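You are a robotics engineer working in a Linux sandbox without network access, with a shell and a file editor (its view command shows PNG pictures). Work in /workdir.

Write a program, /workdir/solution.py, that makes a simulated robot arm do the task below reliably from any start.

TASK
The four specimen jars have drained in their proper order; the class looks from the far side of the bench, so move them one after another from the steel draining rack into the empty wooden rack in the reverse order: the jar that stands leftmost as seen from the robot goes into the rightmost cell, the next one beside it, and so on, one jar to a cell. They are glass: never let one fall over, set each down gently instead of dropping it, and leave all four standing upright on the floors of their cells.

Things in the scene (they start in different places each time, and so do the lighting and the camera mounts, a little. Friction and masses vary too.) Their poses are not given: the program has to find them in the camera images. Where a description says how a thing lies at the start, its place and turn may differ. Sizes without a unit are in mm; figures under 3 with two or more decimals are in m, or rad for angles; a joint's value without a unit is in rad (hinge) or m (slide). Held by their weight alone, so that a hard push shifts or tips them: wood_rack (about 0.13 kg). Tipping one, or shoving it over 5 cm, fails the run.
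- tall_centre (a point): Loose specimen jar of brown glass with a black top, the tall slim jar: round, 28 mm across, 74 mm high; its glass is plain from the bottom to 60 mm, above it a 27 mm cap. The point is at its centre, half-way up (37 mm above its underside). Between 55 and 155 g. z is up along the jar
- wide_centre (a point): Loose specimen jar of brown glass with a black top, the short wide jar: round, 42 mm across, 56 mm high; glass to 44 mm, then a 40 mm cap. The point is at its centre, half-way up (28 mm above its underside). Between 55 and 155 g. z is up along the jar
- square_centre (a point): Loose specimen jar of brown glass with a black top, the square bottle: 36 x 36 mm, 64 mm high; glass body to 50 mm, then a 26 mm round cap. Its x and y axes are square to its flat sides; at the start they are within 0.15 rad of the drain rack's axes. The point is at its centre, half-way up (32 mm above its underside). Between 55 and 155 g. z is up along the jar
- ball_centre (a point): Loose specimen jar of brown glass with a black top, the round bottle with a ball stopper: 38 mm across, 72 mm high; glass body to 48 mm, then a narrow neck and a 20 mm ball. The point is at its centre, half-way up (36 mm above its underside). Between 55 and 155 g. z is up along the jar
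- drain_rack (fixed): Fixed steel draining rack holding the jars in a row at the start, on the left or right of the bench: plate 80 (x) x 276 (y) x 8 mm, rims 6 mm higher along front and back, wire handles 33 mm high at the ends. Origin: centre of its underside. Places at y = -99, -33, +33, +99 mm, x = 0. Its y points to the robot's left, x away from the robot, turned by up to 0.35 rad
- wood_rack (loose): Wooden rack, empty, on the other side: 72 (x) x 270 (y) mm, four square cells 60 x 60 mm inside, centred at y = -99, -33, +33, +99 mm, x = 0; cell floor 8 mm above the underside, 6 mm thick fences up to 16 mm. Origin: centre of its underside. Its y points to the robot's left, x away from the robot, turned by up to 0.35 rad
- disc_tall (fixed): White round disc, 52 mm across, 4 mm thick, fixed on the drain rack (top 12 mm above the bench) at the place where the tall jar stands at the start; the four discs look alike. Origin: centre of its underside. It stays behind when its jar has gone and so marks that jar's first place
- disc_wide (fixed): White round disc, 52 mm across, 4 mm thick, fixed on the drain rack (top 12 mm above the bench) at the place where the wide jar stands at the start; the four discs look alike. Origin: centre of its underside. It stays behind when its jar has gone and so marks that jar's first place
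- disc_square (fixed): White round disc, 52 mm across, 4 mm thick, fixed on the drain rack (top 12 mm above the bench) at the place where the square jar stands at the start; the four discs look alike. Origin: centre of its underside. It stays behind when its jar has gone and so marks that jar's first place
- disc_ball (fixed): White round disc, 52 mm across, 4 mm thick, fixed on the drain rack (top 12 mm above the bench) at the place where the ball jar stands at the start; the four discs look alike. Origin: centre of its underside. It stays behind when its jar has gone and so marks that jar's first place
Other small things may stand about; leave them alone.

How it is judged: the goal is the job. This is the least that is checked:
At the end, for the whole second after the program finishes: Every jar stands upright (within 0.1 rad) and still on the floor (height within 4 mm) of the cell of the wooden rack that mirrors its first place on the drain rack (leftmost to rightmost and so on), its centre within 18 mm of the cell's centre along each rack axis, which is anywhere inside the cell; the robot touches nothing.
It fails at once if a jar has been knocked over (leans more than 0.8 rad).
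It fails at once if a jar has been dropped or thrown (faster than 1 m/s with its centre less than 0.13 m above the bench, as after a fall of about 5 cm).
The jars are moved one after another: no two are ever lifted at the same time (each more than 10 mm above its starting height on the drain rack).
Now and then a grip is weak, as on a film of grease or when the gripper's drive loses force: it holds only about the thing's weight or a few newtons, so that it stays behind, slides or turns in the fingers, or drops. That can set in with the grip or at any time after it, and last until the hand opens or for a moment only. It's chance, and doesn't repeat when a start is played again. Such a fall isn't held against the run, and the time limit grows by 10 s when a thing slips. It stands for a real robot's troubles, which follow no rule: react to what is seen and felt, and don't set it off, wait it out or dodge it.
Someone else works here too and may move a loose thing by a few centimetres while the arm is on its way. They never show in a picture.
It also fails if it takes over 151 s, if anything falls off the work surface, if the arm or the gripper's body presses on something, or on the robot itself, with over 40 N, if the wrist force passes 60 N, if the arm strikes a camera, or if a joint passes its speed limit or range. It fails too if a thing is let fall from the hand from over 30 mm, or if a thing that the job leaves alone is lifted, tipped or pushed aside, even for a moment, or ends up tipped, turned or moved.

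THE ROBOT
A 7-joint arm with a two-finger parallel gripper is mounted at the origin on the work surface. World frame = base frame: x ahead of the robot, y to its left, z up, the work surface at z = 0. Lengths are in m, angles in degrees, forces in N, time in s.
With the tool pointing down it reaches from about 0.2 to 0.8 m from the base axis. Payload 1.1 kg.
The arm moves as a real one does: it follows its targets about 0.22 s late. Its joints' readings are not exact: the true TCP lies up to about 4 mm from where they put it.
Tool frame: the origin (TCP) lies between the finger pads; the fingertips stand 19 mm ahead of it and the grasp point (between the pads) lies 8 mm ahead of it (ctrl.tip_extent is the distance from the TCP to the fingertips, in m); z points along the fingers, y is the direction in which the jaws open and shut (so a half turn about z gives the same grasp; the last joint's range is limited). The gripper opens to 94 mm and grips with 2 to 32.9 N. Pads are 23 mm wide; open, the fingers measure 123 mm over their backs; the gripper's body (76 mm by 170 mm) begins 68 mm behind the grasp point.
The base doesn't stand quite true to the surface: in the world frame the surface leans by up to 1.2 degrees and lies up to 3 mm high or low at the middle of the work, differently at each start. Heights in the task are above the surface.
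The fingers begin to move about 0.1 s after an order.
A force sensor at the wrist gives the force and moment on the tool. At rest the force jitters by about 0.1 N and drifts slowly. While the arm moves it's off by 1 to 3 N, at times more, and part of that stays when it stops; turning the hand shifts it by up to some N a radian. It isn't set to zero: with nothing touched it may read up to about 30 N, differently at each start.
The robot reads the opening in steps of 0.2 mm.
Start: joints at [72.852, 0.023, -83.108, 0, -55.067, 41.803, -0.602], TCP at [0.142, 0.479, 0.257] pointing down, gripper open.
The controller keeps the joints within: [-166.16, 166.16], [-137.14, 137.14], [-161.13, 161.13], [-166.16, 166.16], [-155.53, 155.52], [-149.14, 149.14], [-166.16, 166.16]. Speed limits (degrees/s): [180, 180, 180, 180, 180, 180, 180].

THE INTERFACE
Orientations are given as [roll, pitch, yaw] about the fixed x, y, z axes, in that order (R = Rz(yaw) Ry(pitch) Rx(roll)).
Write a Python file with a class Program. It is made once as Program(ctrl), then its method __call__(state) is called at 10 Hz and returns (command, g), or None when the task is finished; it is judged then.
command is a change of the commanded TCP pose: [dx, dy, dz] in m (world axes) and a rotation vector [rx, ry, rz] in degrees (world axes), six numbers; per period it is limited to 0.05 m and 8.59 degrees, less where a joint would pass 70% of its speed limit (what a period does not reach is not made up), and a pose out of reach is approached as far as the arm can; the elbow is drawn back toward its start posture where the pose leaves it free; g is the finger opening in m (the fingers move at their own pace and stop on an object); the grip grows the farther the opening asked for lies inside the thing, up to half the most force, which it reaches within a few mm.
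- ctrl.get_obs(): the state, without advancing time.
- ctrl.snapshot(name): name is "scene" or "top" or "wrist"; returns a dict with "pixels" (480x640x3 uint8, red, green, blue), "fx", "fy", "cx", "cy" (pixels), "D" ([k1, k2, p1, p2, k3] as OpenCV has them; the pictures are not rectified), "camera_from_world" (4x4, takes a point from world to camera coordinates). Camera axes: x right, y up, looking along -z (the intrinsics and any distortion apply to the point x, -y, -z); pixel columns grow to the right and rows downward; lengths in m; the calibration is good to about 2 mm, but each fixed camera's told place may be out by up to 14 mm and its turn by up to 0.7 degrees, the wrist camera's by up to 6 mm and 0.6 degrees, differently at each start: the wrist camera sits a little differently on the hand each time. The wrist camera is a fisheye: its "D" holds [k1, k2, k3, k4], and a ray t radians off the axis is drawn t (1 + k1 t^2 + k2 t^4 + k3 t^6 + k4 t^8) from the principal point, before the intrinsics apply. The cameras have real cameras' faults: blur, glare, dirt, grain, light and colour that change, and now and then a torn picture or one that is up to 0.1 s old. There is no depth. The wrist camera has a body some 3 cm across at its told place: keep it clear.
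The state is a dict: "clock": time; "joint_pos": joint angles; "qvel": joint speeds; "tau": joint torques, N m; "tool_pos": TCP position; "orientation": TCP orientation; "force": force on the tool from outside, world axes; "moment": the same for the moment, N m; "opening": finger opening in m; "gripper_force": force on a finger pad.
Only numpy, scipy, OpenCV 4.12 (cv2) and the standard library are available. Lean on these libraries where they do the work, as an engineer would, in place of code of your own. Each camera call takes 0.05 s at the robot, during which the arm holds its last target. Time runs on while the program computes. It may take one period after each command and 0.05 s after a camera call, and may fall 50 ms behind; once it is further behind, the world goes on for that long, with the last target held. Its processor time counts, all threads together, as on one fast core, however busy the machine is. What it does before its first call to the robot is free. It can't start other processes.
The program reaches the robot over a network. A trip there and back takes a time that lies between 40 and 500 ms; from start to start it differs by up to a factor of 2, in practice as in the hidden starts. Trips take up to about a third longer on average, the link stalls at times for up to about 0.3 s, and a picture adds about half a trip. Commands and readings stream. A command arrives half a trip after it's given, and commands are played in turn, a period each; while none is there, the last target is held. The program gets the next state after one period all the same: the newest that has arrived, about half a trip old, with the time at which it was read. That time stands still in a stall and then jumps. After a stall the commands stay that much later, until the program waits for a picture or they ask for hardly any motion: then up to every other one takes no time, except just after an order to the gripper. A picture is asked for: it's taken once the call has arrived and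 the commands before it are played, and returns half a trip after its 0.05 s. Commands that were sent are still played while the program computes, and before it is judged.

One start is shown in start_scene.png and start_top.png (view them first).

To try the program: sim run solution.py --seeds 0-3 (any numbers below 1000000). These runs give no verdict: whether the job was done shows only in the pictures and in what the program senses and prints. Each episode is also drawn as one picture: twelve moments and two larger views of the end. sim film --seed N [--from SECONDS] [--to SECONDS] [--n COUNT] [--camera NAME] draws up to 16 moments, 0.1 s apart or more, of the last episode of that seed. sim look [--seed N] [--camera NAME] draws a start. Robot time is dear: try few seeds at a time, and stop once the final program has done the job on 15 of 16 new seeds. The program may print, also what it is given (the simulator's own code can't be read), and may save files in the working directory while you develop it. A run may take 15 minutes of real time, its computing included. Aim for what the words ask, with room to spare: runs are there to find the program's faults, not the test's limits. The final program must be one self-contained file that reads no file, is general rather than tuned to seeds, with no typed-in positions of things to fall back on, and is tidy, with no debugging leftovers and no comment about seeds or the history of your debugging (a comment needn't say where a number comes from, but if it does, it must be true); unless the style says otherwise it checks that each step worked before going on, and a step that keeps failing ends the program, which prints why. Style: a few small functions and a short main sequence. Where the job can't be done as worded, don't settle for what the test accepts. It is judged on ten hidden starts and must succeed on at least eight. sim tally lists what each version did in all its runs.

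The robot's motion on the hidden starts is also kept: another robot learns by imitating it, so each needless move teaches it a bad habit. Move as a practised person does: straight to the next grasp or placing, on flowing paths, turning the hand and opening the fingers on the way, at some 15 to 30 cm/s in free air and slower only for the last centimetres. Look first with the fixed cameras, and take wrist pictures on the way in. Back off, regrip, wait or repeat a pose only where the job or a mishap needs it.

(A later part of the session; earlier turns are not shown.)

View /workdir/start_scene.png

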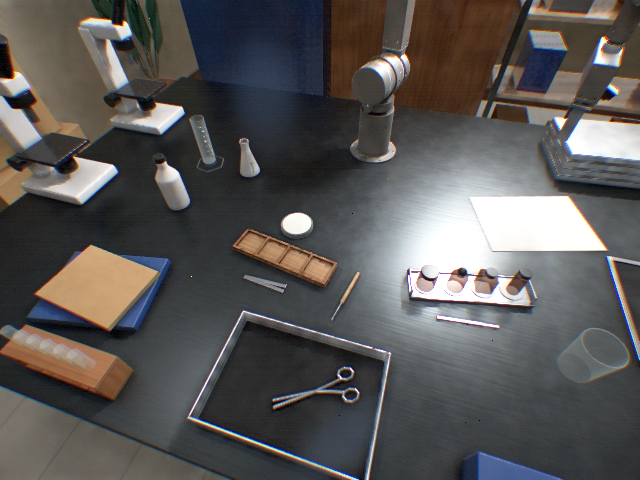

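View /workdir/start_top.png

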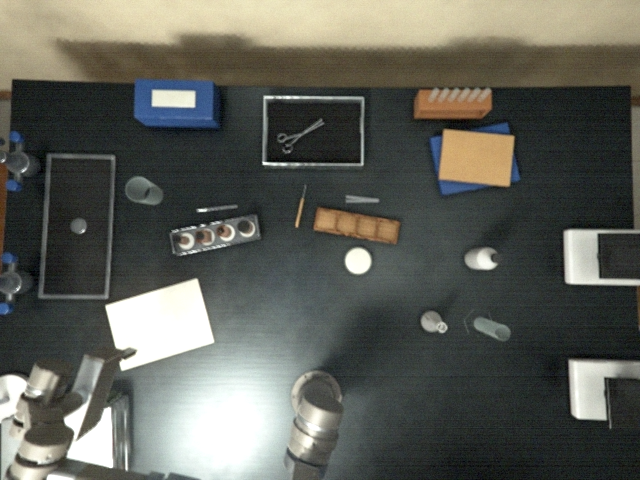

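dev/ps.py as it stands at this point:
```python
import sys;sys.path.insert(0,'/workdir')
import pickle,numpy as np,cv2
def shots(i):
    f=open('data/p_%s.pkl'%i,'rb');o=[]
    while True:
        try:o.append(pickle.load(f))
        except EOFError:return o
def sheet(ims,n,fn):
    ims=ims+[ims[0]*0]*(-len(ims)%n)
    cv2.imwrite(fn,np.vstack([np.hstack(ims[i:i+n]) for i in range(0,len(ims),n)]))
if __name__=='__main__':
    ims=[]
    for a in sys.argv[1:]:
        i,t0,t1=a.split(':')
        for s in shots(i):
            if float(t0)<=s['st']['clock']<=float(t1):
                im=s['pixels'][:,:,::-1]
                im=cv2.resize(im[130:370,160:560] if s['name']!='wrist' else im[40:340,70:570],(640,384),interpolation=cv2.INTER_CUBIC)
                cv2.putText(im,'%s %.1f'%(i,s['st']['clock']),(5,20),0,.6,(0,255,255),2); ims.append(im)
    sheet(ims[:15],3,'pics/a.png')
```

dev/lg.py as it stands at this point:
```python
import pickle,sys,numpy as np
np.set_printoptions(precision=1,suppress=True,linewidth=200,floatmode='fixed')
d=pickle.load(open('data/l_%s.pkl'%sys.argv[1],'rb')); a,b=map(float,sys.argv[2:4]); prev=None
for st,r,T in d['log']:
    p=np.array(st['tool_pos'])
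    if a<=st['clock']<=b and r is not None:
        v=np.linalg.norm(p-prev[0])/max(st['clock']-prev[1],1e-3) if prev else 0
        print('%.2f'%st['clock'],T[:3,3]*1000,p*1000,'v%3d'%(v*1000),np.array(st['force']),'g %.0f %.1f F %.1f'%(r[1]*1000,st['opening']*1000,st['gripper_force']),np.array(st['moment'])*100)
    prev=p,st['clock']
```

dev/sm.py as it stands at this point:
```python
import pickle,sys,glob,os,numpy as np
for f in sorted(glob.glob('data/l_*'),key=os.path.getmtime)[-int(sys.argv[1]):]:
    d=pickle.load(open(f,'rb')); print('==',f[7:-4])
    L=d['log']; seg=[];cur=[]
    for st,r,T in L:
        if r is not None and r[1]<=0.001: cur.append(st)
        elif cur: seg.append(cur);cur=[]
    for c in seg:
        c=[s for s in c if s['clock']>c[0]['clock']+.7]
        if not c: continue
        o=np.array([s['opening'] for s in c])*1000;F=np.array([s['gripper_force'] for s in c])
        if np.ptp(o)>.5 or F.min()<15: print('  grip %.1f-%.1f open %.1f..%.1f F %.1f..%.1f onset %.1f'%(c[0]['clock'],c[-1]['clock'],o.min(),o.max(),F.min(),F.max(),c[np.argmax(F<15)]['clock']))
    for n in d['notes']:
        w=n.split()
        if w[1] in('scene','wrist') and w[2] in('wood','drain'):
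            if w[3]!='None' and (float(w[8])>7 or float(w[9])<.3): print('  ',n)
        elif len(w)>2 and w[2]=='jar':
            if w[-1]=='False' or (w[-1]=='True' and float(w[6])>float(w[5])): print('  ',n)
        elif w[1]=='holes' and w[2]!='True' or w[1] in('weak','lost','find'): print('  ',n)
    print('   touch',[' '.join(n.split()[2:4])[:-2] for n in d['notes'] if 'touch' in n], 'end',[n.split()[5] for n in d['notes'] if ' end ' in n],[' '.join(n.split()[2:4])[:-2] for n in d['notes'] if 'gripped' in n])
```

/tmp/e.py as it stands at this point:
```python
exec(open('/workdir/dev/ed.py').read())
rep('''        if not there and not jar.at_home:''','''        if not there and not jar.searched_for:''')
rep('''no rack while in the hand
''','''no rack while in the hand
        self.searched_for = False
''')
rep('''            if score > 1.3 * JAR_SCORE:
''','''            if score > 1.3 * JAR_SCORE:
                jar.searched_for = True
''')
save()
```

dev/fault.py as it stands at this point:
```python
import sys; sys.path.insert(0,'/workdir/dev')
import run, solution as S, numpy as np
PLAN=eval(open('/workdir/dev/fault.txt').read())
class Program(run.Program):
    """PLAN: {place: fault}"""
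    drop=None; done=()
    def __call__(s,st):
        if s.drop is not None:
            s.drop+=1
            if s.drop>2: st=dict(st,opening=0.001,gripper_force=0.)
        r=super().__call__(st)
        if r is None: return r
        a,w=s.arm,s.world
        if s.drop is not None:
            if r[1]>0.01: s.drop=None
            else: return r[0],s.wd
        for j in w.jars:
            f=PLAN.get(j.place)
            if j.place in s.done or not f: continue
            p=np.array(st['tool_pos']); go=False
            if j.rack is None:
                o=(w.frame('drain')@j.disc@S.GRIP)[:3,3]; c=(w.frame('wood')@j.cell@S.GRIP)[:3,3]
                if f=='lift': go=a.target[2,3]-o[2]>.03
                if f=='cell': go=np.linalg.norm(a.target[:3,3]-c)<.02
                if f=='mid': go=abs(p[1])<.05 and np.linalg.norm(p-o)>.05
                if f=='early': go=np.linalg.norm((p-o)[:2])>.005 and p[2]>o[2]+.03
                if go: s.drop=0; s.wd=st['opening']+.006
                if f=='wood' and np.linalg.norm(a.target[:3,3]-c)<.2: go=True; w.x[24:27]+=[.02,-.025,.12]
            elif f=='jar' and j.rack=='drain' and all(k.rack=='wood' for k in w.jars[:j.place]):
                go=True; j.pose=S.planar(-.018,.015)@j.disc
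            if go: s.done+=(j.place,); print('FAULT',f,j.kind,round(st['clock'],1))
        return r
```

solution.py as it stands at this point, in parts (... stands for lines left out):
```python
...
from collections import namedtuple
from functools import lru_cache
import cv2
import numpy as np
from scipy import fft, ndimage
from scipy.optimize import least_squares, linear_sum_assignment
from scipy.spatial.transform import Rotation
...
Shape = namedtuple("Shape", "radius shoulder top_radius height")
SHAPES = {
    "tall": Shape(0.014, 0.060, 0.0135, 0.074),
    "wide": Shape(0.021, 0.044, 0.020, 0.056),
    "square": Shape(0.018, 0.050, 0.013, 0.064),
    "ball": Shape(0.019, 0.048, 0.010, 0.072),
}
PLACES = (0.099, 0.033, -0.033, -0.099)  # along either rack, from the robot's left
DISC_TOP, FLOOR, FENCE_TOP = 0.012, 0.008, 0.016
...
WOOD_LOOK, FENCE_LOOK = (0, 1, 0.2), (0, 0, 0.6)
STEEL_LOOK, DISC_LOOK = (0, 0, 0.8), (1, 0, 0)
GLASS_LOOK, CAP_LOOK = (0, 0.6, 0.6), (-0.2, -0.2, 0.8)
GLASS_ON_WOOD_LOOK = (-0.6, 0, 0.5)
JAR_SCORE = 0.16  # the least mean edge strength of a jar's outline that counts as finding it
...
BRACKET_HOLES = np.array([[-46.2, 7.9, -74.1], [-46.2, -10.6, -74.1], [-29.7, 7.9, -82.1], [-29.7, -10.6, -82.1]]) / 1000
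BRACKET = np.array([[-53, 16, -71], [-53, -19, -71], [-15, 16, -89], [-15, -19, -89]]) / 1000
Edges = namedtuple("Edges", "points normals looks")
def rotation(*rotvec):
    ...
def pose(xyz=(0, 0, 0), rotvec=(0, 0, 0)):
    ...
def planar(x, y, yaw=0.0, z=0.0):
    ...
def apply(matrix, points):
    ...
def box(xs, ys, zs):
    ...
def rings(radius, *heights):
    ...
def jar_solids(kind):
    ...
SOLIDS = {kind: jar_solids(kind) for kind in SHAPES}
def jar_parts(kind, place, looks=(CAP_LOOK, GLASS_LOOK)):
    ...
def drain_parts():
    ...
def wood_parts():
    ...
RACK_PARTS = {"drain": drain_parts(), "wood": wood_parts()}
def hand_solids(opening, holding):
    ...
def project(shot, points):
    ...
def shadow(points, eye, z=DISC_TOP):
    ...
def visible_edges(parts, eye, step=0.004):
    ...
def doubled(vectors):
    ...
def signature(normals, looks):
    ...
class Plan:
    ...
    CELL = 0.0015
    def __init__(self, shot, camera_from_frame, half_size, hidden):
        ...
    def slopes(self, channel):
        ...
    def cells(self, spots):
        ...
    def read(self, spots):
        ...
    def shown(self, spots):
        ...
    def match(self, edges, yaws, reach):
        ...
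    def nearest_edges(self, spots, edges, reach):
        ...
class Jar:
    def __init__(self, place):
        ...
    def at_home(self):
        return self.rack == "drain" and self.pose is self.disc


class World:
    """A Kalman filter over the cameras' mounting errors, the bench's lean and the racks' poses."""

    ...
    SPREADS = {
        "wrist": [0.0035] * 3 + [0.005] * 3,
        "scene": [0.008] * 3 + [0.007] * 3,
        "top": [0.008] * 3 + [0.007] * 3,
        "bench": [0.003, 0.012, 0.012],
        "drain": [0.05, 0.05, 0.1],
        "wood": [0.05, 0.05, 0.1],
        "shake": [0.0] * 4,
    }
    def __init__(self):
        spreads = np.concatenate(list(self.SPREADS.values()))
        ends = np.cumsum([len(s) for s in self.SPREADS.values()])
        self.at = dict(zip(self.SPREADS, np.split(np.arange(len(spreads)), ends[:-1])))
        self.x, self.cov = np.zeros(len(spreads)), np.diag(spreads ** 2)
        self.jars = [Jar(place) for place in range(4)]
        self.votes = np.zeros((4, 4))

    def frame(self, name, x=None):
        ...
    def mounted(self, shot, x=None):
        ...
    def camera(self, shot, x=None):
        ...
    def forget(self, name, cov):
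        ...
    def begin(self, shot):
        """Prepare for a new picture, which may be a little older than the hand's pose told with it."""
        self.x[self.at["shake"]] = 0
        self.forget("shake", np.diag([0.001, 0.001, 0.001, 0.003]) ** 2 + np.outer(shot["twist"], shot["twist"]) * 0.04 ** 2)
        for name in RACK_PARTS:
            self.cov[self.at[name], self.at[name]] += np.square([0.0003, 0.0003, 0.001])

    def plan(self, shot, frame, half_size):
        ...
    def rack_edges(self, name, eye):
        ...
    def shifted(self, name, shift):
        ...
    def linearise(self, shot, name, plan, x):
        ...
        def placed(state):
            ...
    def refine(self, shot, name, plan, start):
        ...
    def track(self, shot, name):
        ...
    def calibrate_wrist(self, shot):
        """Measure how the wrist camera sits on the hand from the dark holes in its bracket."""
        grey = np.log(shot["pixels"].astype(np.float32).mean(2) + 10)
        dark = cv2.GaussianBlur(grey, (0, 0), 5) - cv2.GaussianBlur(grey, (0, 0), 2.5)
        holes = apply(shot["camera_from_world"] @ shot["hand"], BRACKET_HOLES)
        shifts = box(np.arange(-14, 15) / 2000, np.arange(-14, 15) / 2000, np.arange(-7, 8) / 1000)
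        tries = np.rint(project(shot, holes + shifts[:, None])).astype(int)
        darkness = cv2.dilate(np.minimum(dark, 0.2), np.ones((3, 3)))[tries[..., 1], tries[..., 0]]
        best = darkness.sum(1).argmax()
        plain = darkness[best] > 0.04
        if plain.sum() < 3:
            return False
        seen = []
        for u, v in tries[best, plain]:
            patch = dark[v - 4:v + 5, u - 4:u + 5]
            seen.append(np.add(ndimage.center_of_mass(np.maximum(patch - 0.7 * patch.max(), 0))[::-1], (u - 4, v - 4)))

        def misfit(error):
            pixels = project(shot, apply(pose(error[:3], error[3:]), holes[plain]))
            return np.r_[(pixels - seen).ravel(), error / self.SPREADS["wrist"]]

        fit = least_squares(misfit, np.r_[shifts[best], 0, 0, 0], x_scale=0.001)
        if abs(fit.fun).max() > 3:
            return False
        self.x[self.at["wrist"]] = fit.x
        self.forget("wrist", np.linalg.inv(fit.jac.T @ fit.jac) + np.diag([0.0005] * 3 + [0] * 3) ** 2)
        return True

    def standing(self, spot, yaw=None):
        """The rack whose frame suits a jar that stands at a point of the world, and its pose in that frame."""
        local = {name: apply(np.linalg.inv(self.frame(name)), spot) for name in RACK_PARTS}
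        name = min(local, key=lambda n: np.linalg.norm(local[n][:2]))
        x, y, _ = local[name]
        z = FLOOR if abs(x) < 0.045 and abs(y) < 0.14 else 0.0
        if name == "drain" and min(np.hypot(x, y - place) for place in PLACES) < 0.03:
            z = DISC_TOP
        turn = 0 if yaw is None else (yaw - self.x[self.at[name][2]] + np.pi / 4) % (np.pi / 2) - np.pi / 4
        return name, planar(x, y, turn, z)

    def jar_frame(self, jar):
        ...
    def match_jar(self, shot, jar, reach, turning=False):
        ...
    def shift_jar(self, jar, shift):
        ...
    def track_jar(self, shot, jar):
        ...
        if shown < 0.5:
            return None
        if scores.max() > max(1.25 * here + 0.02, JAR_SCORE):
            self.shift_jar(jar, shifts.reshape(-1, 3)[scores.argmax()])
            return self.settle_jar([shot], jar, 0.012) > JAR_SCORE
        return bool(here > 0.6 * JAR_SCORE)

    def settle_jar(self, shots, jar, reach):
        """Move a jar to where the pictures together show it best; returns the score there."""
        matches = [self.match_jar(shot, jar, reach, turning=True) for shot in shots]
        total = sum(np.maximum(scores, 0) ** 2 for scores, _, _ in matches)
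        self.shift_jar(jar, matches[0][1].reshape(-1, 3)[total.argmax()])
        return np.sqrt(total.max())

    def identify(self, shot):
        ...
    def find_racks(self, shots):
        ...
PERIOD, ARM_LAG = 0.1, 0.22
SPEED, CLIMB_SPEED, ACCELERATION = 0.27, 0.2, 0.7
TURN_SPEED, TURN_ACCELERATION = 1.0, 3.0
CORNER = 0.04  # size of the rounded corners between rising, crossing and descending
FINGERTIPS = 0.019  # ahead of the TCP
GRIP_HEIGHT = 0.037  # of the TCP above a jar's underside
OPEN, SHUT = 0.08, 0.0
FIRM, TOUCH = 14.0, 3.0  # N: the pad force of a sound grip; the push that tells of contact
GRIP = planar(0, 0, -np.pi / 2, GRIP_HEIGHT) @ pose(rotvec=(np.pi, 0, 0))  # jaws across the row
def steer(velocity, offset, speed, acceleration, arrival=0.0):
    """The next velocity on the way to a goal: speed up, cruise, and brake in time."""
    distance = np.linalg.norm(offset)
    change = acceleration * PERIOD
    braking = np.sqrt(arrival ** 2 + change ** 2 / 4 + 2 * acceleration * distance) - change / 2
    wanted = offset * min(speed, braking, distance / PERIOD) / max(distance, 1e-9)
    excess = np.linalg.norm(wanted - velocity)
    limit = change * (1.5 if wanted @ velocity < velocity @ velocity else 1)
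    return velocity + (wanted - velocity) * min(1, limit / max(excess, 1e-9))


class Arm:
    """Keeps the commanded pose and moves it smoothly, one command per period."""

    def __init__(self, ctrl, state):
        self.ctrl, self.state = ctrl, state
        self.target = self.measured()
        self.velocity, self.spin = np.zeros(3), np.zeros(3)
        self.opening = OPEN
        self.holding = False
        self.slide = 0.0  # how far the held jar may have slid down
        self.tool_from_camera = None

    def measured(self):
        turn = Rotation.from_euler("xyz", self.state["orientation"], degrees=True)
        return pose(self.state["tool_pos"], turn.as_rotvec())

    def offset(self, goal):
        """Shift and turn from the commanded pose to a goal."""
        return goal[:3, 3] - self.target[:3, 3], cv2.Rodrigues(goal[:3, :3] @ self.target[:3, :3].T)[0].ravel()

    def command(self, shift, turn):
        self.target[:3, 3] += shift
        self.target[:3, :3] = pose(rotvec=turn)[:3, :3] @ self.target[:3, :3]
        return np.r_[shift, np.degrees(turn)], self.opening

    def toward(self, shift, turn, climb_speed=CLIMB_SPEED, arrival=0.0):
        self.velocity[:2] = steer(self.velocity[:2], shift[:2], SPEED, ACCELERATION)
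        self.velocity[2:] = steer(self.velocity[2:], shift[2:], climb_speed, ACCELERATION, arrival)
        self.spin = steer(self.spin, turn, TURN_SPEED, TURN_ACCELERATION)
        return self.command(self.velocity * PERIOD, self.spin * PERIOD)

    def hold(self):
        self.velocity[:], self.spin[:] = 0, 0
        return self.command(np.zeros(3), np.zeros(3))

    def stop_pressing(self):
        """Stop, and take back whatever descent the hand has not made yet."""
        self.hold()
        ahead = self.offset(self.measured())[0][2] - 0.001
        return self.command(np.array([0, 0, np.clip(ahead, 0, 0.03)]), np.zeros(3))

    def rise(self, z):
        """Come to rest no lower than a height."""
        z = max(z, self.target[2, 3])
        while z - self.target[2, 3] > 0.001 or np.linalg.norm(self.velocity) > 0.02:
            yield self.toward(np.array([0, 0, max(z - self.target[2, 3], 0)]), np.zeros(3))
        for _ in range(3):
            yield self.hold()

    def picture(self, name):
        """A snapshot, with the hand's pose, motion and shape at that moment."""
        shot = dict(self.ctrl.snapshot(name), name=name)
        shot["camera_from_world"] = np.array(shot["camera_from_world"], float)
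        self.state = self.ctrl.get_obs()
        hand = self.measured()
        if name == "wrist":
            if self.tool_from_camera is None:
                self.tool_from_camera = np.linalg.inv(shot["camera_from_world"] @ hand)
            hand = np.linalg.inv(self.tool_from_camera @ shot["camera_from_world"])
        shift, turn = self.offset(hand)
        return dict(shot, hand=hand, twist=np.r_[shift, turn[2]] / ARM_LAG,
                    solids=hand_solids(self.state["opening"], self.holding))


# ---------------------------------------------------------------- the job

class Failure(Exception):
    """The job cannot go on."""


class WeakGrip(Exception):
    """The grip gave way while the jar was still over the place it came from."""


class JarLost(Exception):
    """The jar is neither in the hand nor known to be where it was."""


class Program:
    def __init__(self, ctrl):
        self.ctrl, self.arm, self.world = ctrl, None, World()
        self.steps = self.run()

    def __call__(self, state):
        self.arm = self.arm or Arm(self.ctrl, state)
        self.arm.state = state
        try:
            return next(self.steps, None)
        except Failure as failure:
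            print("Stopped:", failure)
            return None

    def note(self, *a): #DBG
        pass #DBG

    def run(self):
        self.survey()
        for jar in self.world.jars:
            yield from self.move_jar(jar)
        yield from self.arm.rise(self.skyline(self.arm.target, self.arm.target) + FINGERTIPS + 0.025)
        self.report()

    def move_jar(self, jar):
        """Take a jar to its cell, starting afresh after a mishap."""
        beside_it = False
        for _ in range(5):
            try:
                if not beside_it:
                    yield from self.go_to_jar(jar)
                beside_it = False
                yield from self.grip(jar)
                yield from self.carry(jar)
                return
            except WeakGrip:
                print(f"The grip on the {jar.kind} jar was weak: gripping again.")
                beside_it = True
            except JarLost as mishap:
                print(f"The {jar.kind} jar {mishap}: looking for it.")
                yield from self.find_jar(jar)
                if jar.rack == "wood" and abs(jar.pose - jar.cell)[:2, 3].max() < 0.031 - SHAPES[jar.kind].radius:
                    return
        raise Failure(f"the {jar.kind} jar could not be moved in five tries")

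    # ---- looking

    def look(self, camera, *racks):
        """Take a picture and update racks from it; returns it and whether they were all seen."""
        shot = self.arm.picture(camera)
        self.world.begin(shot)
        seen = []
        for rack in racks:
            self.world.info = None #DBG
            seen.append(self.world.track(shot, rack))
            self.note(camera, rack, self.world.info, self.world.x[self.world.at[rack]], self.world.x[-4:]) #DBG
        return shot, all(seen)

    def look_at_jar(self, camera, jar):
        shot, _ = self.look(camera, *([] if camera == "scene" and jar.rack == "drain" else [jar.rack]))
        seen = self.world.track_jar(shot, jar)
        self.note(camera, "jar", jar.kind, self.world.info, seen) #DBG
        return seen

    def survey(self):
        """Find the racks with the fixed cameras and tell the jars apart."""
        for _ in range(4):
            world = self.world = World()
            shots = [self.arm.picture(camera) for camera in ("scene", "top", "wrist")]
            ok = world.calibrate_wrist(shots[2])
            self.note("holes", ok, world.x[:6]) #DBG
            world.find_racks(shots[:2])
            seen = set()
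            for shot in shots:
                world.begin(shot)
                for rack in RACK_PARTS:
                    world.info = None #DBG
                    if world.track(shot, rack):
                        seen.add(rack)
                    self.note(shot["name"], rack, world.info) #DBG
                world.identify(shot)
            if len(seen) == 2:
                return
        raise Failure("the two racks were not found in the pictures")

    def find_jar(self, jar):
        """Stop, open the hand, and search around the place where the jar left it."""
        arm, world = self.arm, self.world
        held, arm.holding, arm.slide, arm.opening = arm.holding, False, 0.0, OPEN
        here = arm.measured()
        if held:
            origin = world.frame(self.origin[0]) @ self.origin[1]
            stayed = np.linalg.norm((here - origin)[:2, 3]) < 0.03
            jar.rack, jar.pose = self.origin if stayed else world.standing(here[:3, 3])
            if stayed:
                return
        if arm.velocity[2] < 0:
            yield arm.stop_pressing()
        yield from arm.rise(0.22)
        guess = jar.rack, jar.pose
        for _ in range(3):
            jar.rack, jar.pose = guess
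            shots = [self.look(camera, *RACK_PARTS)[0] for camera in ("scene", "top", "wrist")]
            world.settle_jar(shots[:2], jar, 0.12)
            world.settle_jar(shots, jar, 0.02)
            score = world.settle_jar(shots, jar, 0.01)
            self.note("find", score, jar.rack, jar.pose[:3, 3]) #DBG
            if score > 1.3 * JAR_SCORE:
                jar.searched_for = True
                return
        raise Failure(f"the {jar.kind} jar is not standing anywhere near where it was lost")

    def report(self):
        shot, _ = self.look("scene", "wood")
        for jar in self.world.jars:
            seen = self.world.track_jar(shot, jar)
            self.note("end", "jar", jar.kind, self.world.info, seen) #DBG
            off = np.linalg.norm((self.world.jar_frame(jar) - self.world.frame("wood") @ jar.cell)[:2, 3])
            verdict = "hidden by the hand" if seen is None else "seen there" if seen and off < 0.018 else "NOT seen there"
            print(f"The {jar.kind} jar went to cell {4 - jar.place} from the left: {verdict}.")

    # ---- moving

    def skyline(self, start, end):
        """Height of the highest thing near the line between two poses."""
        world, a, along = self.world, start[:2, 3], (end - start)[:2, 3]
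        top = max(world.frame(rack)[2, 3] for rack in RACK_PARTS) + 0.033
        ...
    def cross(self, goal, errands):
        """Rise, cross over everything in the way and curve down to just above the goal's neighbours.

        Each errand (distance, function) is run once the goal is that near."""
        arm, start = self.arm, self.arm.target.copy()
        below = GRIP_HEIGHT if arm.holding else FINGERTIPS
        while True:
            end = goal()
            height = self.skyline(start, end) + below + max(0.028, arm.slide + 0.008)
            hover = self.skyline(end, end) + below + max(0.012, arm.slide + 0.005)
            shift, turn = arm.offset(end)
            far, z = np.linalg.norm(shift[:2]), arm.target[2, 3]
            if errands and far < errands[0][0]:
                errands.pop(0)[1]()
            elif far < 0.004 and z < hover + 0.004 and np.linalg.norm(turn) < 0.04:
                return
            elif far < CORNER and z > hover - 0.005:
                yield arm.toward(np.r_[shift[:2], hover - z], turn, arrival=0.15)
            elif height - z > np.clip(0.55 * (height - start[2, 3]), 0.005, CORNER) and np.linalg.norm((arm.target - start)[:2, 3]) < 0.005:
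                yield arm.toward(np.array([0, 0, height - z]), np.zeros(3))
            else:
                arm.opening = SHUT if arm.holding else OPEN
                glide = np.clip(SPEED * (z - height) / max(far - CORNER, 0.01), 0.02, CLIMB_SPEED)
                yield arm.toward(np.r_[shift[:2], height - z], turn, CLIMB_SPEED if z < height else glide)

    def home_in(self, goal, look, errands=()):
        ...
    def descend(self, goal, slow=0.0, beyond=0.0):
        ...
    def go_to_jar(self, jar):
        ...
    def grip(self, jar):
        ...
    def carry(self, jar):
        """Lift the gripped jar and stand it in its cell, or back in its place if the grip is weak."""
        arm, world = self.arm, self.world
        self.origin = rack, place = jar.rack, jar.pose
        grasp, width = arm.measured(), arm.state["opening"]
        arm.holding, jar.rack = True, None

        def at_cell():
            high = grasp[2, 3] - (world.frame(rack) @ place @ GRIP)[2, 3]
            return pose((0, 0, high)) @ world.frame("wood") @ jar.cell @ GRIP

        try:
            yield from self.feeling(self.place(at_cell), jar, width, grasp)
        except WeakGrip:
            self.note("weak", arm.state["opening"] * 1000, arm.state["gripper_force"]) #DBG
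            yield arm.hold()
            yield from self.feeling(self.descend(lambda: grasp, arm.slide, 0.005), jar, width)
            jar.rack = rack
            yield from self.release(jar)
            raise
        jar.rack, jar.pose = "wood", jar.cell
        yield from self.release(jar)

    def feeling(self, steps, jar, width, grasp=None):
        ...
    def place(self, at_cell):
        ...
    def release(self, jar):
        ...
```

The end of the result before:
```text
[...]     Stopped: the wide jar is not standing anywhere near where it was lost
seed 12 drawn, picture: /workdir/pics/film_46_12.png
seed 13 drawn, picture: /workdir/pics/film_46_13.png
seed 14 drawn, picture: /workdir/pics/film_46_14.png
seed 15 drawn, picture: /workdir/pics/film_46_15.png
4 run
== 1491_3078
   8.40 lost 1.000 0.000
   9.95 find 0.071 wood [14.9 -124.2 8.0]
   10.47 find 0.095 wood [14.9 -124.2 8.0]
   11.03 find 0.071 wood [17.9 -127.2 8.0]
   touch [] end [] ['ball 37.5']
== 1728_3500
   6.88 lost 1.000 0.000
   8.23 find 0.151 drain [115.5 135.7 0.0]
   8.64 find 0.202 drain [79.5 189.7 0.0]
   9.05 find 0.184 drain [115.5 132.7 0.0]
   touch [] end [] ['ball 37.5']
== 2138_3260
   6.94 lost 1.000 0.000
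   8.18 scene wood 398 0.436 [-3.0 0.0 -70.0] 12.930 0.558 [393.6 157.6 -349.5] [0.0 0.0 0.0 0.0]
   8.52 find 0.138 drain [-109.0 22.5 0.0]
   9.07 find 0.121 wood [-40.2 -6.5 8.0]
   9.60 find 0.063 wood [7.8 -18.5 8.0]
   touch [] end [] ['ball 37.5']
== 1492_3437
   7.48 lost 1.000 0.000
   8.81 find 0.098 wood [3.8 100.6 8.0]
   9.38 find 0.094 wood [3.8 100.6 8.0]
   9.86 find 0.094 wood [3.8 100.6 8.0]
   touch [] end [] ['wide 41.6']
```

```bash
cd /workdir; python3 - <<'E'
import sys;sys.path.insert(0,'dev')
from ps import *
ims=[]
for i in ['2138_3260','1491_3078','1728_3500','1492_3437']:
    s=shots(i); ims+=[s[-9]['pixels'][:,:,::-1],s[-3]['pixels'][:,:,::-1],s[-2]['pixels'][:,:,::-1]]
sheet(ims,3,'pics/a.png')
E
python3 dev/lg.py 1876_3148 4.4 7.5; python3 dev/lg.py 1695_3605 6 9
```

View /workdir/pics/a.png

```text
4.46 [473.7 346.2  48.1] [474.2 346.4  49.8] v 12 [-3.9  2.3 -2.5] g 0 52.9 F 0.0 [ 1.5 -1.1 -4.0]
4.56 [473.7 346.2  55.1] [474.2 346.4  49.6] v  1 [-4.1  2.1 -1.2] g 0 41.6 F 16.5 [ 0.0  8.3 -3.9]
4.66 [473.7 346.2  69.1] [474.2 346.4  49.6] v  0 [-4.2  2.0 -1.0] g 0 41.6 F 16.5 [-1.2 11.4 -3.6]
4.76 [473.7 346.2  89.1] [474.3 346.4  49.6] v  0 [-4.1  2.1 -1.0] g 0 41.6 F 16.5 [-0.8 10.6 -3.3]
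4.86 [473.7 346.2 109.1] [473.7 346.0  49.6] v  7 [-2.7  3.1 -3.4] g 0 41.6 F 16.4 [  9.6 -11.8  -3.7]
4.96 [473.7 346.2 129.1] [469.7 343.1  55.0] v 73 [-3.8  1.2 -5.3] g 0 41.6 F 16.4 [-1.2  4.0 -3.9]
5.06 [471.2 339.6 138.6] [471.3 344.4  73.2] v183 [-5.3  1.0 -2.5] g 80 1.0 F 0.0 [ 3.0 -1.5 -4.2]
5.40 [468.3 332.1 137.6] [474.7 347.1 126.5] v156 [-3.6  2.3 -2.2] g 80 47.6 F 0.0 [ 1.5 -0.8 -4.0]
5.50 [468.1 331.6 129.6] [473.3 345.7 128.8] v 30 [-3.4  2.5 -3.4] g 80 52.1 F 0.0 [ 2.6 -0.5 -4.8]
5.60 [468.1 331.6 114.6] [473.2 342.8 135.2] v 70 [-4.3  2.2 -2.9] g 80 69.7 F 0.0 [ 3.2  0.5 -4.0]
5.70 [468.1 331.6 105.7] [472.9 338.8 140.2] v 63 [-4.4  1.3 -2.2] g 80 78.8 F 0.0 [ 0.8  0.7 -3.7]
5.80 [467.2 332.2  89.9] [471.0 335.2 135.2] v 64 [-3.6  1.4 -2.6] g 80 79.8 F 0.0 [ 2.8 -1.9 -3.8]
6.02 [467.2 332.2  73.9] [468.3 332.0 117.1] v 85 [-3.9  1.9 -3.3] g 80 80.0 F 0.0 [ 1.8 -0.8 -4.1]
6.12 [467.2 332.2  62.9] [468.5 332.2 109.9] v 71 [-3.7  2.1 -1.8] g 80 80.0 F 0.0 [ 1.8 -0.7 -4.6]
6.22 [467.2 332.2  55.7] [468.8 332.4  98.9] v110 [-3.7  2.5 -2.1] g 80 80.0 F 0.0 [ 2.0 -1.1 -4.5]
6.32 [467.2 332.2  51.1] [468.2 332.0  84.6] v143 [-3.7  2.0 -3.3] g 80 80.0 F 0.0 [ 1.7 -1.0 -4.5]
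6.42 [467.2 332.2  48.1] [467.6 331.6  71.7] v128 [-3.7  2.6 -3.9] g 80 80.0 F 0.0 [ 1.2 -0.2 -4.5]
6.52 [467.2 332.2  48.1] [467.4 331.7  62.4] v 93 [-3.9  2.4 -3.3] g 80 80.0 F 0.0 [ 2.4 -0.4 -3.7]
6.62 [467.2 332.2  48.1] [467.4 332.0  56.1] v 62 [-4.1  2.8 -2.9] g 0 80.0 F 0.0 [ 1.6 -0.5 -3.4]
6.72 [467.2 332.2  48.1] [467.5 332.1  52.2] v 39 [-3.4  2.4 -3.3] g 0 80.0 F 0.0 [ 2.1 -0.9 -4.0]
6.94 [467.2 332.2  48.1] [467.8 332.2  49.7] v 11 [-3.5  2.3 -2.7] g 0 52.9 F 0.0 [ 1.2 -0.9 -4.5]
7.04 [467.2 332.2  55.1] [467.8 332.3  49.5] v  1 [-3.8  2.5 -1.6] g 0 41.6 F 16.5 [ 3.9  2.0 -4.4]
7.14 [467.2 332.2  69.1] [467.8 332.3  49.5] v  0 [-3.8  2.4 -1.6] g 0 41.6 F 16.5 [ 4.9  2.5 -4.6]
7.24 [467.2 332.2  89.1] [467.8 332.3  49.5] v  0 [-3.9  2.6 -1.6] g 0 41.6 F 16.5 [ 5.2  2.3 -4.4]
7.34 [467.2 332.2 109.1] [467.1 331.8  49.6] v  8 [-3.2  3.2 -4.5] g 0 41.6 F 16.4 [  8.7 -10.1  -4.3]
7.44 [467.2 332.2 129.1] [463.3 329.0  55.3] v 74 [-5.1  1.9 -5.1] g 0 41.6 F 16.4 [-1.7  4.3 -3.7]
6.08 [640.2 321.7  70.6] [640.7 322.1  51.0] v  1 [1.4 8.2 5.4] g 0 36.0 F 16.3 [  3.0  18.0 -20.5]
6.18 [640.2 321.7  90.6] [640.7 322.1  51.0] v  0 [1.3 8.0 5.6] g 0 36.0 F 16.3 [  2.3  17.9 -20.8]
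6.28 [640.2 321.7 110.6] [639.8 321.6  51.0] v 10 [2.4 7.6 4.9] g 0 36.0 F 16.3 [  5.7   2.9 -21.0]
6.38 [640.2 321.7 130.6] [636.0 319.7  56.0] v 65 [1.1 7.2 1.6] g 0 36.0 F 16.3 [ -5.0  17.4 -20.4]
6.48 [636.9 322.7 140.1] [637.8 320.6  74.8] v188 [1.4 7.5 4.2] g 80 1.0 F 0.0 [ -2.4  11.5 -20.6]
6.81 [636.9 322.7 139.1] [641.5 322.4 128.1] v164 [1.6 7.9 5.2] g 80 42.0 F 0.0 [ -2.1  12.3 -21.0]
6.91 [636.9 322.7 131.1] [639.9 321.6 130.4] v 28 [1.4 7.9 4.3] g 80 47.6 F 0.0 [ -2.2  12.5 -20.4]
7.01 [636.9 322.7 118.7] [638.8 321.1 134.8] v 46 [1.5 8.0 4.4] g 80 65.7 F 0.0 [ -2.9  13.1 -21.0]
7.11 [637.0 322.9 102.7] [639.0 321.2 137.6] v 27 [1.5 7.9 4.5] g 80 78.0 F 0.0 [ -2.0  11.9 -21.3]
7.43 [637.0 322.9  86.7] [638.9 321.1 128.1] v 29 [1.4 7.7 4.5] g 80 80.0 F 0.0 [ -2.1  13.4 -20.6]
7.53 [637.0 322.9  72.3] [639.3 321.4 123.0] v 51 [1.4 8.1 6.3] g 80 80.0 F 0.0 [ -1.3  12.6 -20.0]
7.63 [637.0 322.9  62.9] [639.3 321.4 111.4] v115 [1.8 7.6 5.3] g 80 80.0 F 0.0 [ -1.0  13.1 -20.5]
7.73 [637.0 322.9  56.8] [638.6 321.0  96.0] v154 [1.4 7.4 5.8] g 80 80.0 F 0.0 [ -1.5  13.7 -21.1]
7.83 [637.0 322.9  52.8] [638.1 320.7  81.3] v147 [1.8 7.3 4.9] g 80 80.0 F 0.0 [ -1.1  12.8 -20.6]
7.93 [637.0 322.9  51.2] [637.6 321.2  70.0] v113 [1.5 6.9 4.7] g 80 80.0 F 0.0 [ -1.6  12.5 -21.0]
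8.03 [637.0 322.9  51.2] [637.1 322.5  62.3] v 78 [1.4 7.5 4.4] g 80 80.0 F 0.0 [ -1.3  13.1 -20.8]
8.13 [637.0 322.9  51.2] [637.1 323.0  57.3] v 50 [1.2 8.4 4.7] g 0 80.0 F 0.0 [ -1.1  12.7 -21.3]
8.23 [637.0 322.9  51.2] [637.1 323.2  54.4] v 28 [1.2 8.1 4.8] g 0 80.0 F 0.0 [ -2.0  12.5 -20.5]
8.44 [637.0 322.9  51.2] [637.3 323.4  52.7] v  8 [1.6 7.9 5.1] g 0 54.7 F 0.0 [ -1.3  12.3 -21.3]
8.54 [637.0 322.9  58.2] [637.4 323.4  52.5] v  2 [2.4 8.0 4.8] g 0 36.2 F 16.3 [ -0.3   8.4 -23.4]
8.64 [637.0 322.9  72.2] [637.4 323.5  52.5] v  0 [1.5 7.9 5.8] g 0 36.2 F 16.3 [ -2.9  15.9 -19.9]
8.74 [637.0 322.9  92.2] [637.4 323.4  52.5] v  0 [1.5 7.7 5.6] g 0 36.2 F 16.3 [ -3.7  16.5 -19.7]
8.84 [637.0 322.9 112.2] [636.5 323.0  52.5] v 10 [1.7 8.4 5.0] g 0 36.2 F 16.2 [  4.6   1.1 -20.4]
8.94 [637.0 322.9 132.2] [632.8 321.2  57.6] v 65 [-0.1  7.9  1.6] g 0 36.2 F 16.3 [ -3.3  16.6 -21.5]
```

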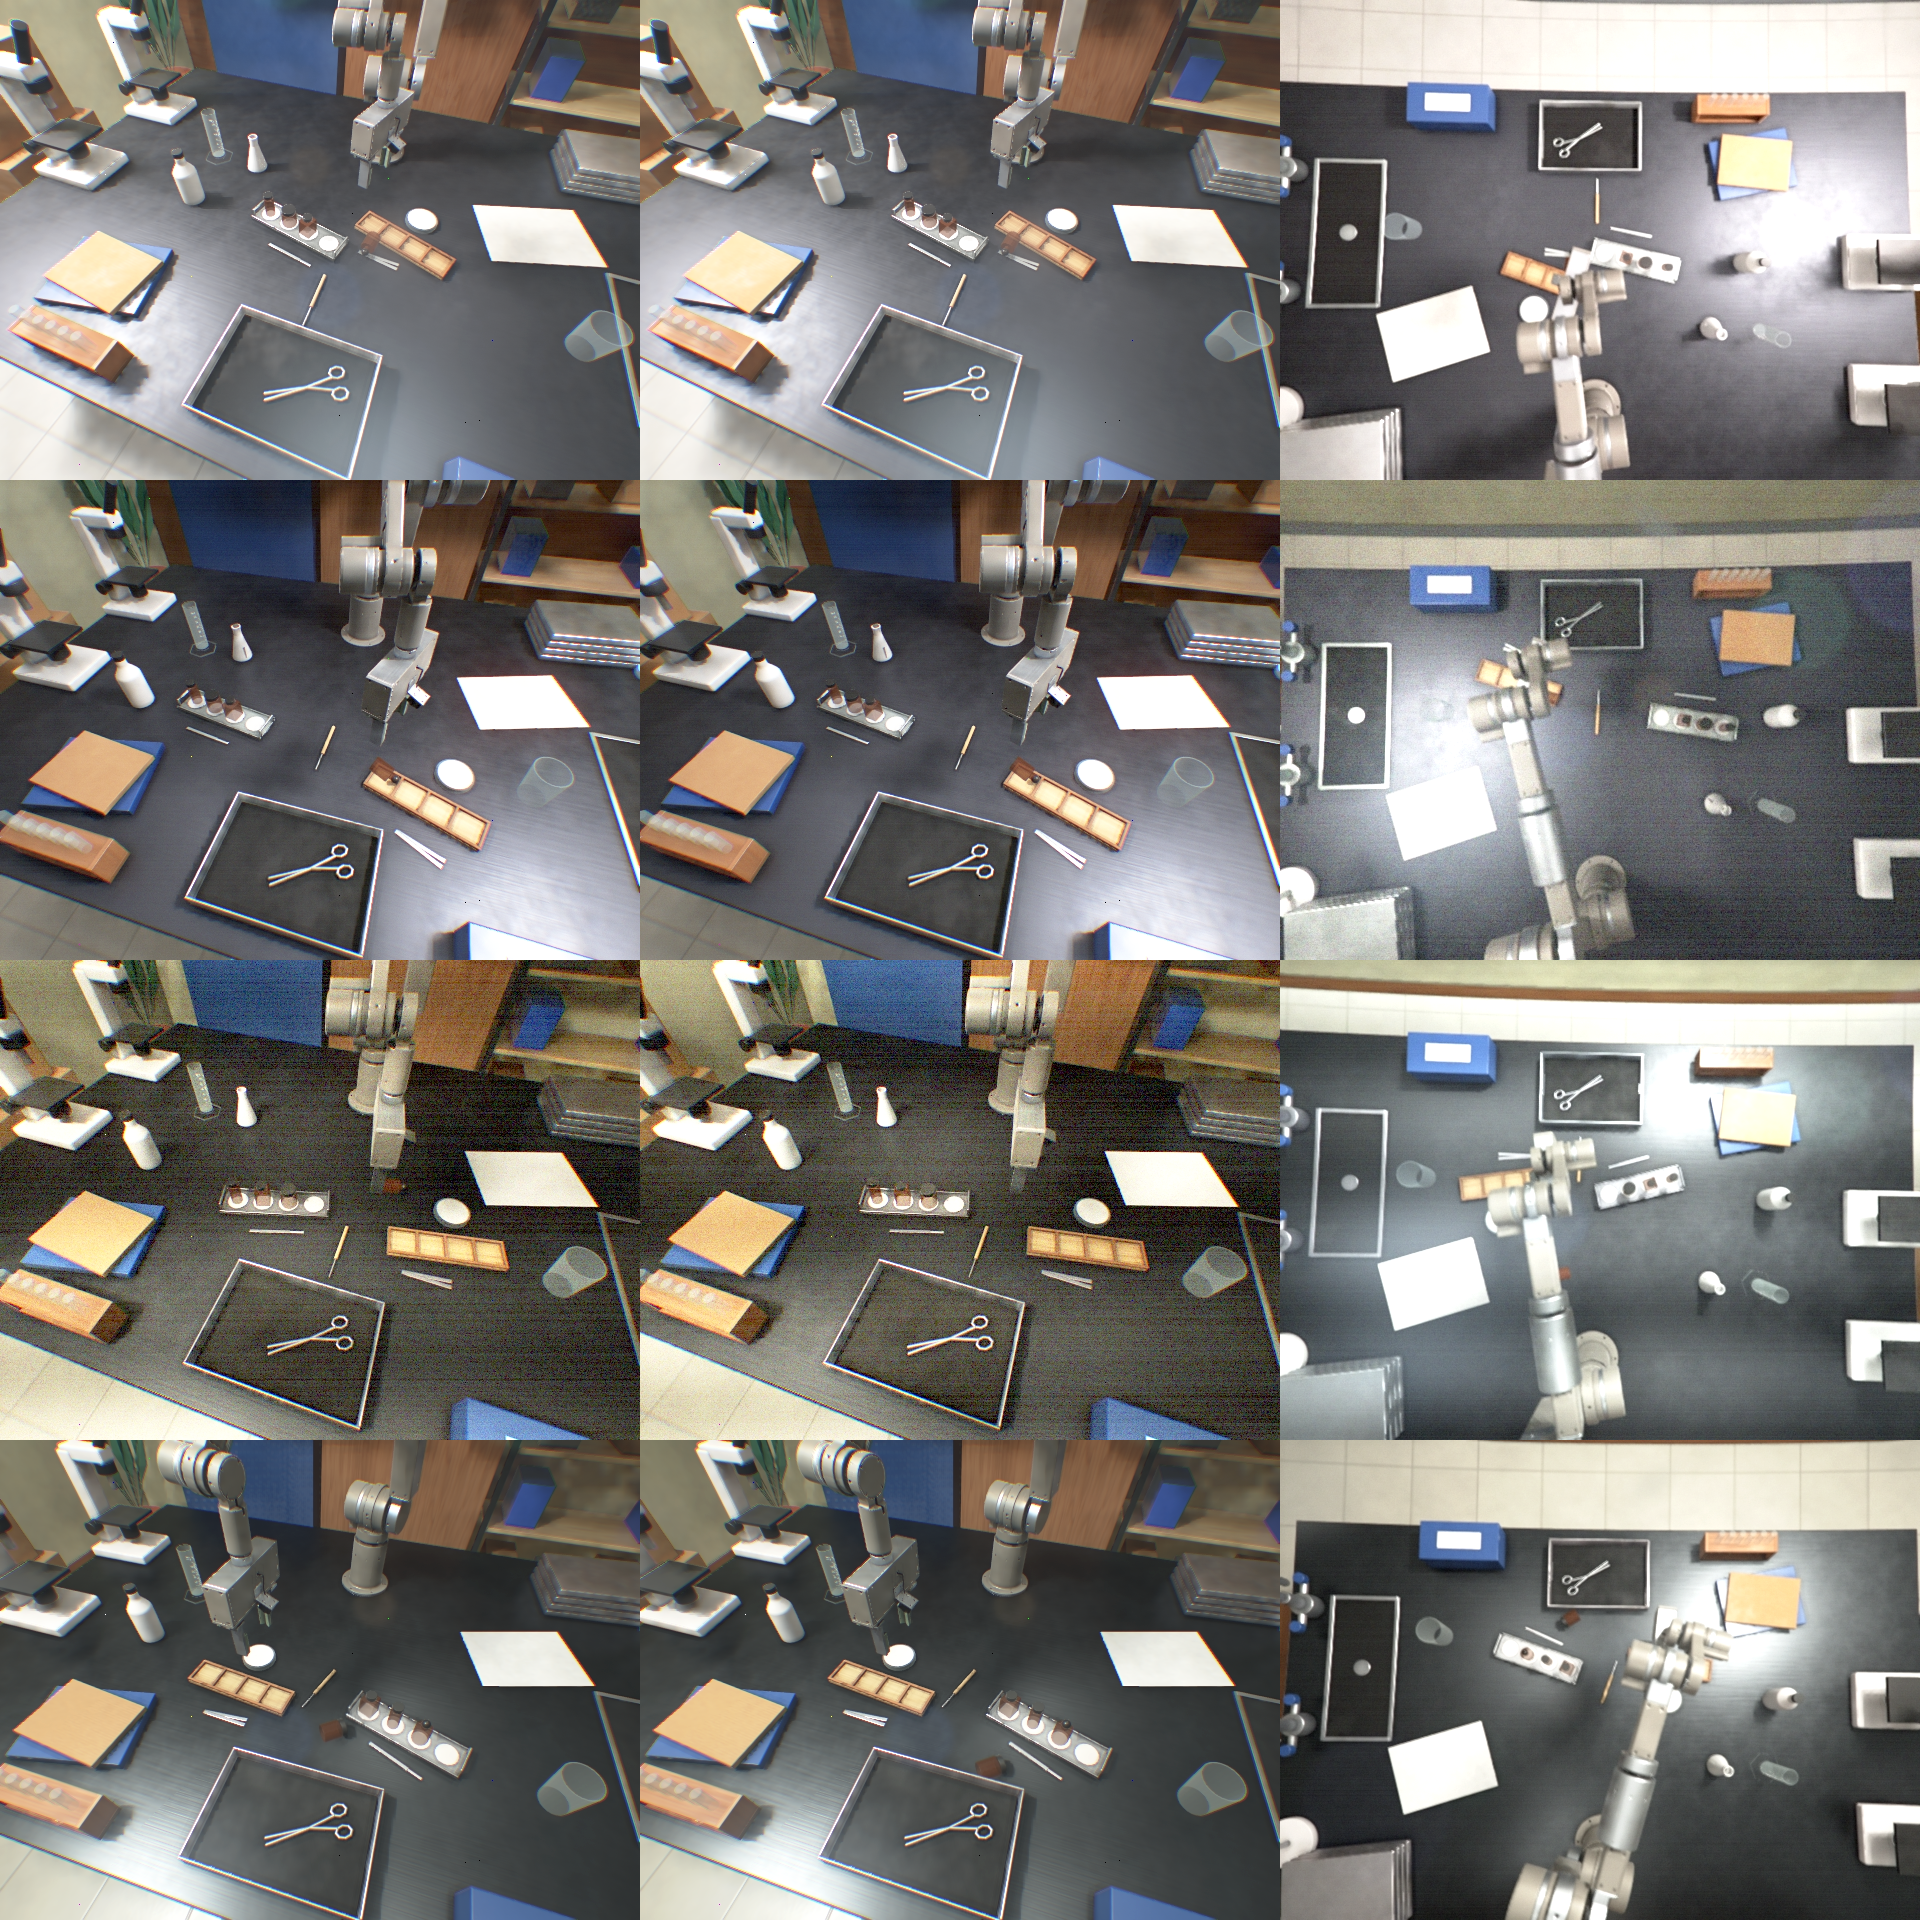

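```bash
cd /workdir; cat > /tmp/e.py <<'E'
exec(open('/workdir/dev/ed.py').read())
rep('''                yield arm.toward(np.array([0, 0, height - z]), np.zeros(3))
''','''                yield arm.toward(np.array([0, 0, height - z]), np.zeros(3), lift)
''')
rep('''CLIMB_SPEED if z < height else glide)''','''lift if z < height else glide)''')
rep('''            far, z = np.linalg.norm(shift[:2]), arm.target[2, 3]
''','''            far, z = np.linalg.norm(shift[:2]), arm.target[2, 3]
            lift = np.clip(0.04 + 6 * (z - start[2, 3]), 0.04, CLIMB_SPEED)  # ease away from the rack
''')
rep(between('        if plain.sum() < 3:','        seen = []'),'''        if plain.sum() < 3:
            return
''')
rep(between('        if abs(fit.fun).max() > 3:','    def standing'),'''        if abs(fit.fun).max() > 3:
            return
        at, slopes = self.at["wrist"], fit.jac[:-6]
        noise = np.eye(len(slopes)) + slopes[:, :3] @ slopes[:, :3].T * 0.0005 ** 2  # the holes' own place is inexact
        gain = self.cov[:, at] @ slopes.T @ np.linalg.inv(slopes @ self.cov[np.ix_(at, at)] @ slopes.T + noise)
        self.x += gain @ (slopes @ (fit.x - self.x[at]) - fit.fun[:-6])
        self.cov -= gain @ slopes @ self.cov[at]
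        self.wrist_calibrated = True

''')
rep('''        self.votes = np.zeros((4, 4))
''','''        self.votes = np.zeros((4, 4))  # for each place, the evidence for each shape
        self.wrist_calibrated = False
''')
rep('''        self.x[self.at["shake"]] = 0
''','''        if shot["name"] == "wrist" and not self.wrist_calibrated:
            self.calibrate_wrist(shot)
        self.x[self.at["shake"]] = 0
''')
rep('''            ok = world.calibrate_wrist(shots[2])
            self.note("holes", ok, world.x[:6]) #DBG
''','')
rep('''            if len(seen) == 2:
''','''            self.note("holes", world.wrist_calibrated, world.x[:6]) #DBG
            if len(seen) == 2:
''')
rep('''        self.searched_for = False
''','''        self.taken_from = None  # the rack and pose from which it was last lifted
        self.searched_for = False
        self.seen_in_cell = False
''')
rep('self.origin = rack, place','jar.taken_from = rack, place')
rep(between('        here = arm.measured()\n        if held','        if arm.velocity[2] < 0'),'''        if held:
            jar.rack, jar.pose = jar.taken_from
            here = arm.measured()[:3, 3]
            if np.linalg.norm(here[:2] - world.jar_frame(jar)[:2, 3]) < 0.03:
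                return  # it stayed behind, and is looked at on the way back in
            jar.rack, jar.pose = world.standing(here)
''')
rep(between('    def report','    # ---- moving'),'''    def check_cells(self, shot):
        """Confirm in a picture that the jars set down so far stand in their cells."""
        for jar in self.world.jars:
            if jar.in_cell and not jar.seen_in_cell:
                self.world.info = None #DBG
                jar.seen_in_cell = self.world.stands_there(shot, jar)
                self.note("end", "jar", jar.kind, self.world.info, jar.seen_in_cell) #DBG

    def report(self):
        self.check_cells(self.look("scene", "wood")[0])
        for jar in self.world.jars:
            verdict = "seen standing there" if jar.seen_in_cell else "NOT confirmed by the camera"
            print(f"The {jar.kind} jar was set in cell {4 - jar.place} from the left: {verdict}.")

''')
rep('''        seen = self.world.track_jar(shot, jar)
        self.note(camera, "jar", jar.kind, self.world.info, seen) #DBG
''','''        seen = self.world.track_jar(shot, jar)
        self.note(camera, "jar", jar.kind, self.world.info, seen) #DBG
        if camera == "scene":
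            self.check_cells(shot)
''')
rep('''    def settle_jar(''','''    def stands_there(self, shot, jar):
        scores, shifts, shown = self.match_jar(shot, jar, 0.009)
        self.info = (shown, scores.max(), scores.max(), shifts.reshape(-1, 3)[scores.argmax()]) #DBG
        return bool(shown > 0.3 and scores.max() > JAR_SCORE)

    def settle_jar(''')
rep('''        return self.rack == "drain" and self.pose is self.disc
''','''        return self.rack == "drain" and self.pose is self.disc

    @property
    def in_cell(self):
        return self.rack == "wood" and abs(self.pose - self.cell)[:2, 3].max() < 0.031 - SHAPES[self.kind].radius
''')
rep('''                if jar.rack == "wood" and abs(jar.pose - jar.cell)[:2, 3].max() < 0.031 - SHAPES[jar.kind].radius:''','''                if jar.in_cell:''')
save()
E
python3 /tmp/e.py; python3 - <<'E'
s=open('/workdir/dev/fault.py').read()
s=s.replace("                if f=='wood' and","                if f=='fence' and s.notes[-1].endswith('lower'): go=True; w.x[24:26]+=[.012,.016]\n                if f=='wood' and")
s=s.replace("            if go: s.done","            elif f=='slid' and j.rack=='drain' and s.notes[-1].endswith('descend') and all(k.rack=='wood' for k in w.jars[:j.place]):\n                go=True; j.pose=S.planar(0,0,0,.018)@j.pose\n            if go: s.done")
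open('/workdir/dev/fault.py','w').write(s)
E
echo "{0:'slid',1:'fence',2:'slid',3:'fence'}" > dev/fault.txt; sim run dev/fault.py --seeds 16-17 | grep -v -E "printed"; python3 dev/sm.py 2
```

```text
seed 16: ran (42.57 s, 0.9 s of it while the program computed)
  peaks (forces smoothed over 0.04 s; joint_speed as a share of its limit): {'wrist_N': 35.71, 'joint_speed': 0.24}
    ID 1679_3415
    FAULT slid tall 4.2
    FAULT fence wide 15.0
    FAULT slid ball 22.1
    FAULT fence square 35.7
    The tall jar was set in cell 4 from the left: seen standing there.
    The wide jar was set in cell 3 from the left: seen standing there.
    The ball jar was set in cell 2 from the left: seen standing there.
    The square jar was set in cell 1 from the left: seen standing there.
seed 17: ran (39.95 s, 1.23 s of it while the program computed)
  peaks (forces smoothed over 0.04 s; joint_speed as a share of its limit): {'wrist_N': 34.21, 'joint_speed': 0.27}
    ID 1436_3334
    FAULT slid ball 3.9
    FAULT fence square 17.6
    FAULT slid wide 24.8
    FAULT fence tall 35.7
    The ball jar was set in cell 4 from the left: seen standing there.
    The square jar was set in cell 3 from the left: seen standing there.
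    The wide jar was set in cell 2 from the left: seen standing there.
    The tall jar was set in cell 1 from the left: seen standing there.
seed 16 drawn, picture: /workdir/pics/film_48_16.png
seed 17 drawn, picture: /workdir/pics/film_48_17.png
2 run
== 1436_3334
   0.32 wrist drain 249 0.319 [12.0 -21.0 0.0] 7.323 0.508
   19.17 scene wood 307 0.471 [-12.0 -15.0 0.0] 39.462 0.576 [435.7 -226.5 78.5] [0.0 0.0 0.0 0.0]
   38.63 scene wood 304 0.424 [-12.0 -15.0 0.0] 39.040 0.528 [435.5 -225.3 78.7] [0.0 0.0 0.0 0.0]
   touch ['True 11.9', 'True 6.0', 'True -1.7', 'True 13.7', 'True -0.3'] end ['0.227', '0.209', '0.255', '0.268'] ['ball 37.5', 'square 36.3', 'wide 41.4', 'tall 27.5']
== 1679_3415
   16.54 scene wood 256 0.398 [-18.0 -12.0 0.0] 50.303 0.506 [440.9 314.4 249.1] [0.0 0.0 0.0 0.0]
   21.80 scene jar ball 1.000 0.267 0.275 [6.0 6.0 0.0] True
   30.61 scene jar square 1.000 0.203 0.223 [-6.0 3.0 0.0] True
   37.28 scene wood 266 0.342 [-18.0 -12.0 0.0] 50.312 0.451 [442.1 312.5 246.3] [0.0 0.0 0.0 0.0]
   touch ['True 16.7', 'True 8.0', 'True -0.3', 'True 16.9', 'True 7.3', 'True -0.7'] end ['0.285', '0.266', '0.215', '0.226'] ['tall 27.5', 'wide 41.6', 'ball 37.3', 'square 37.1']
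```

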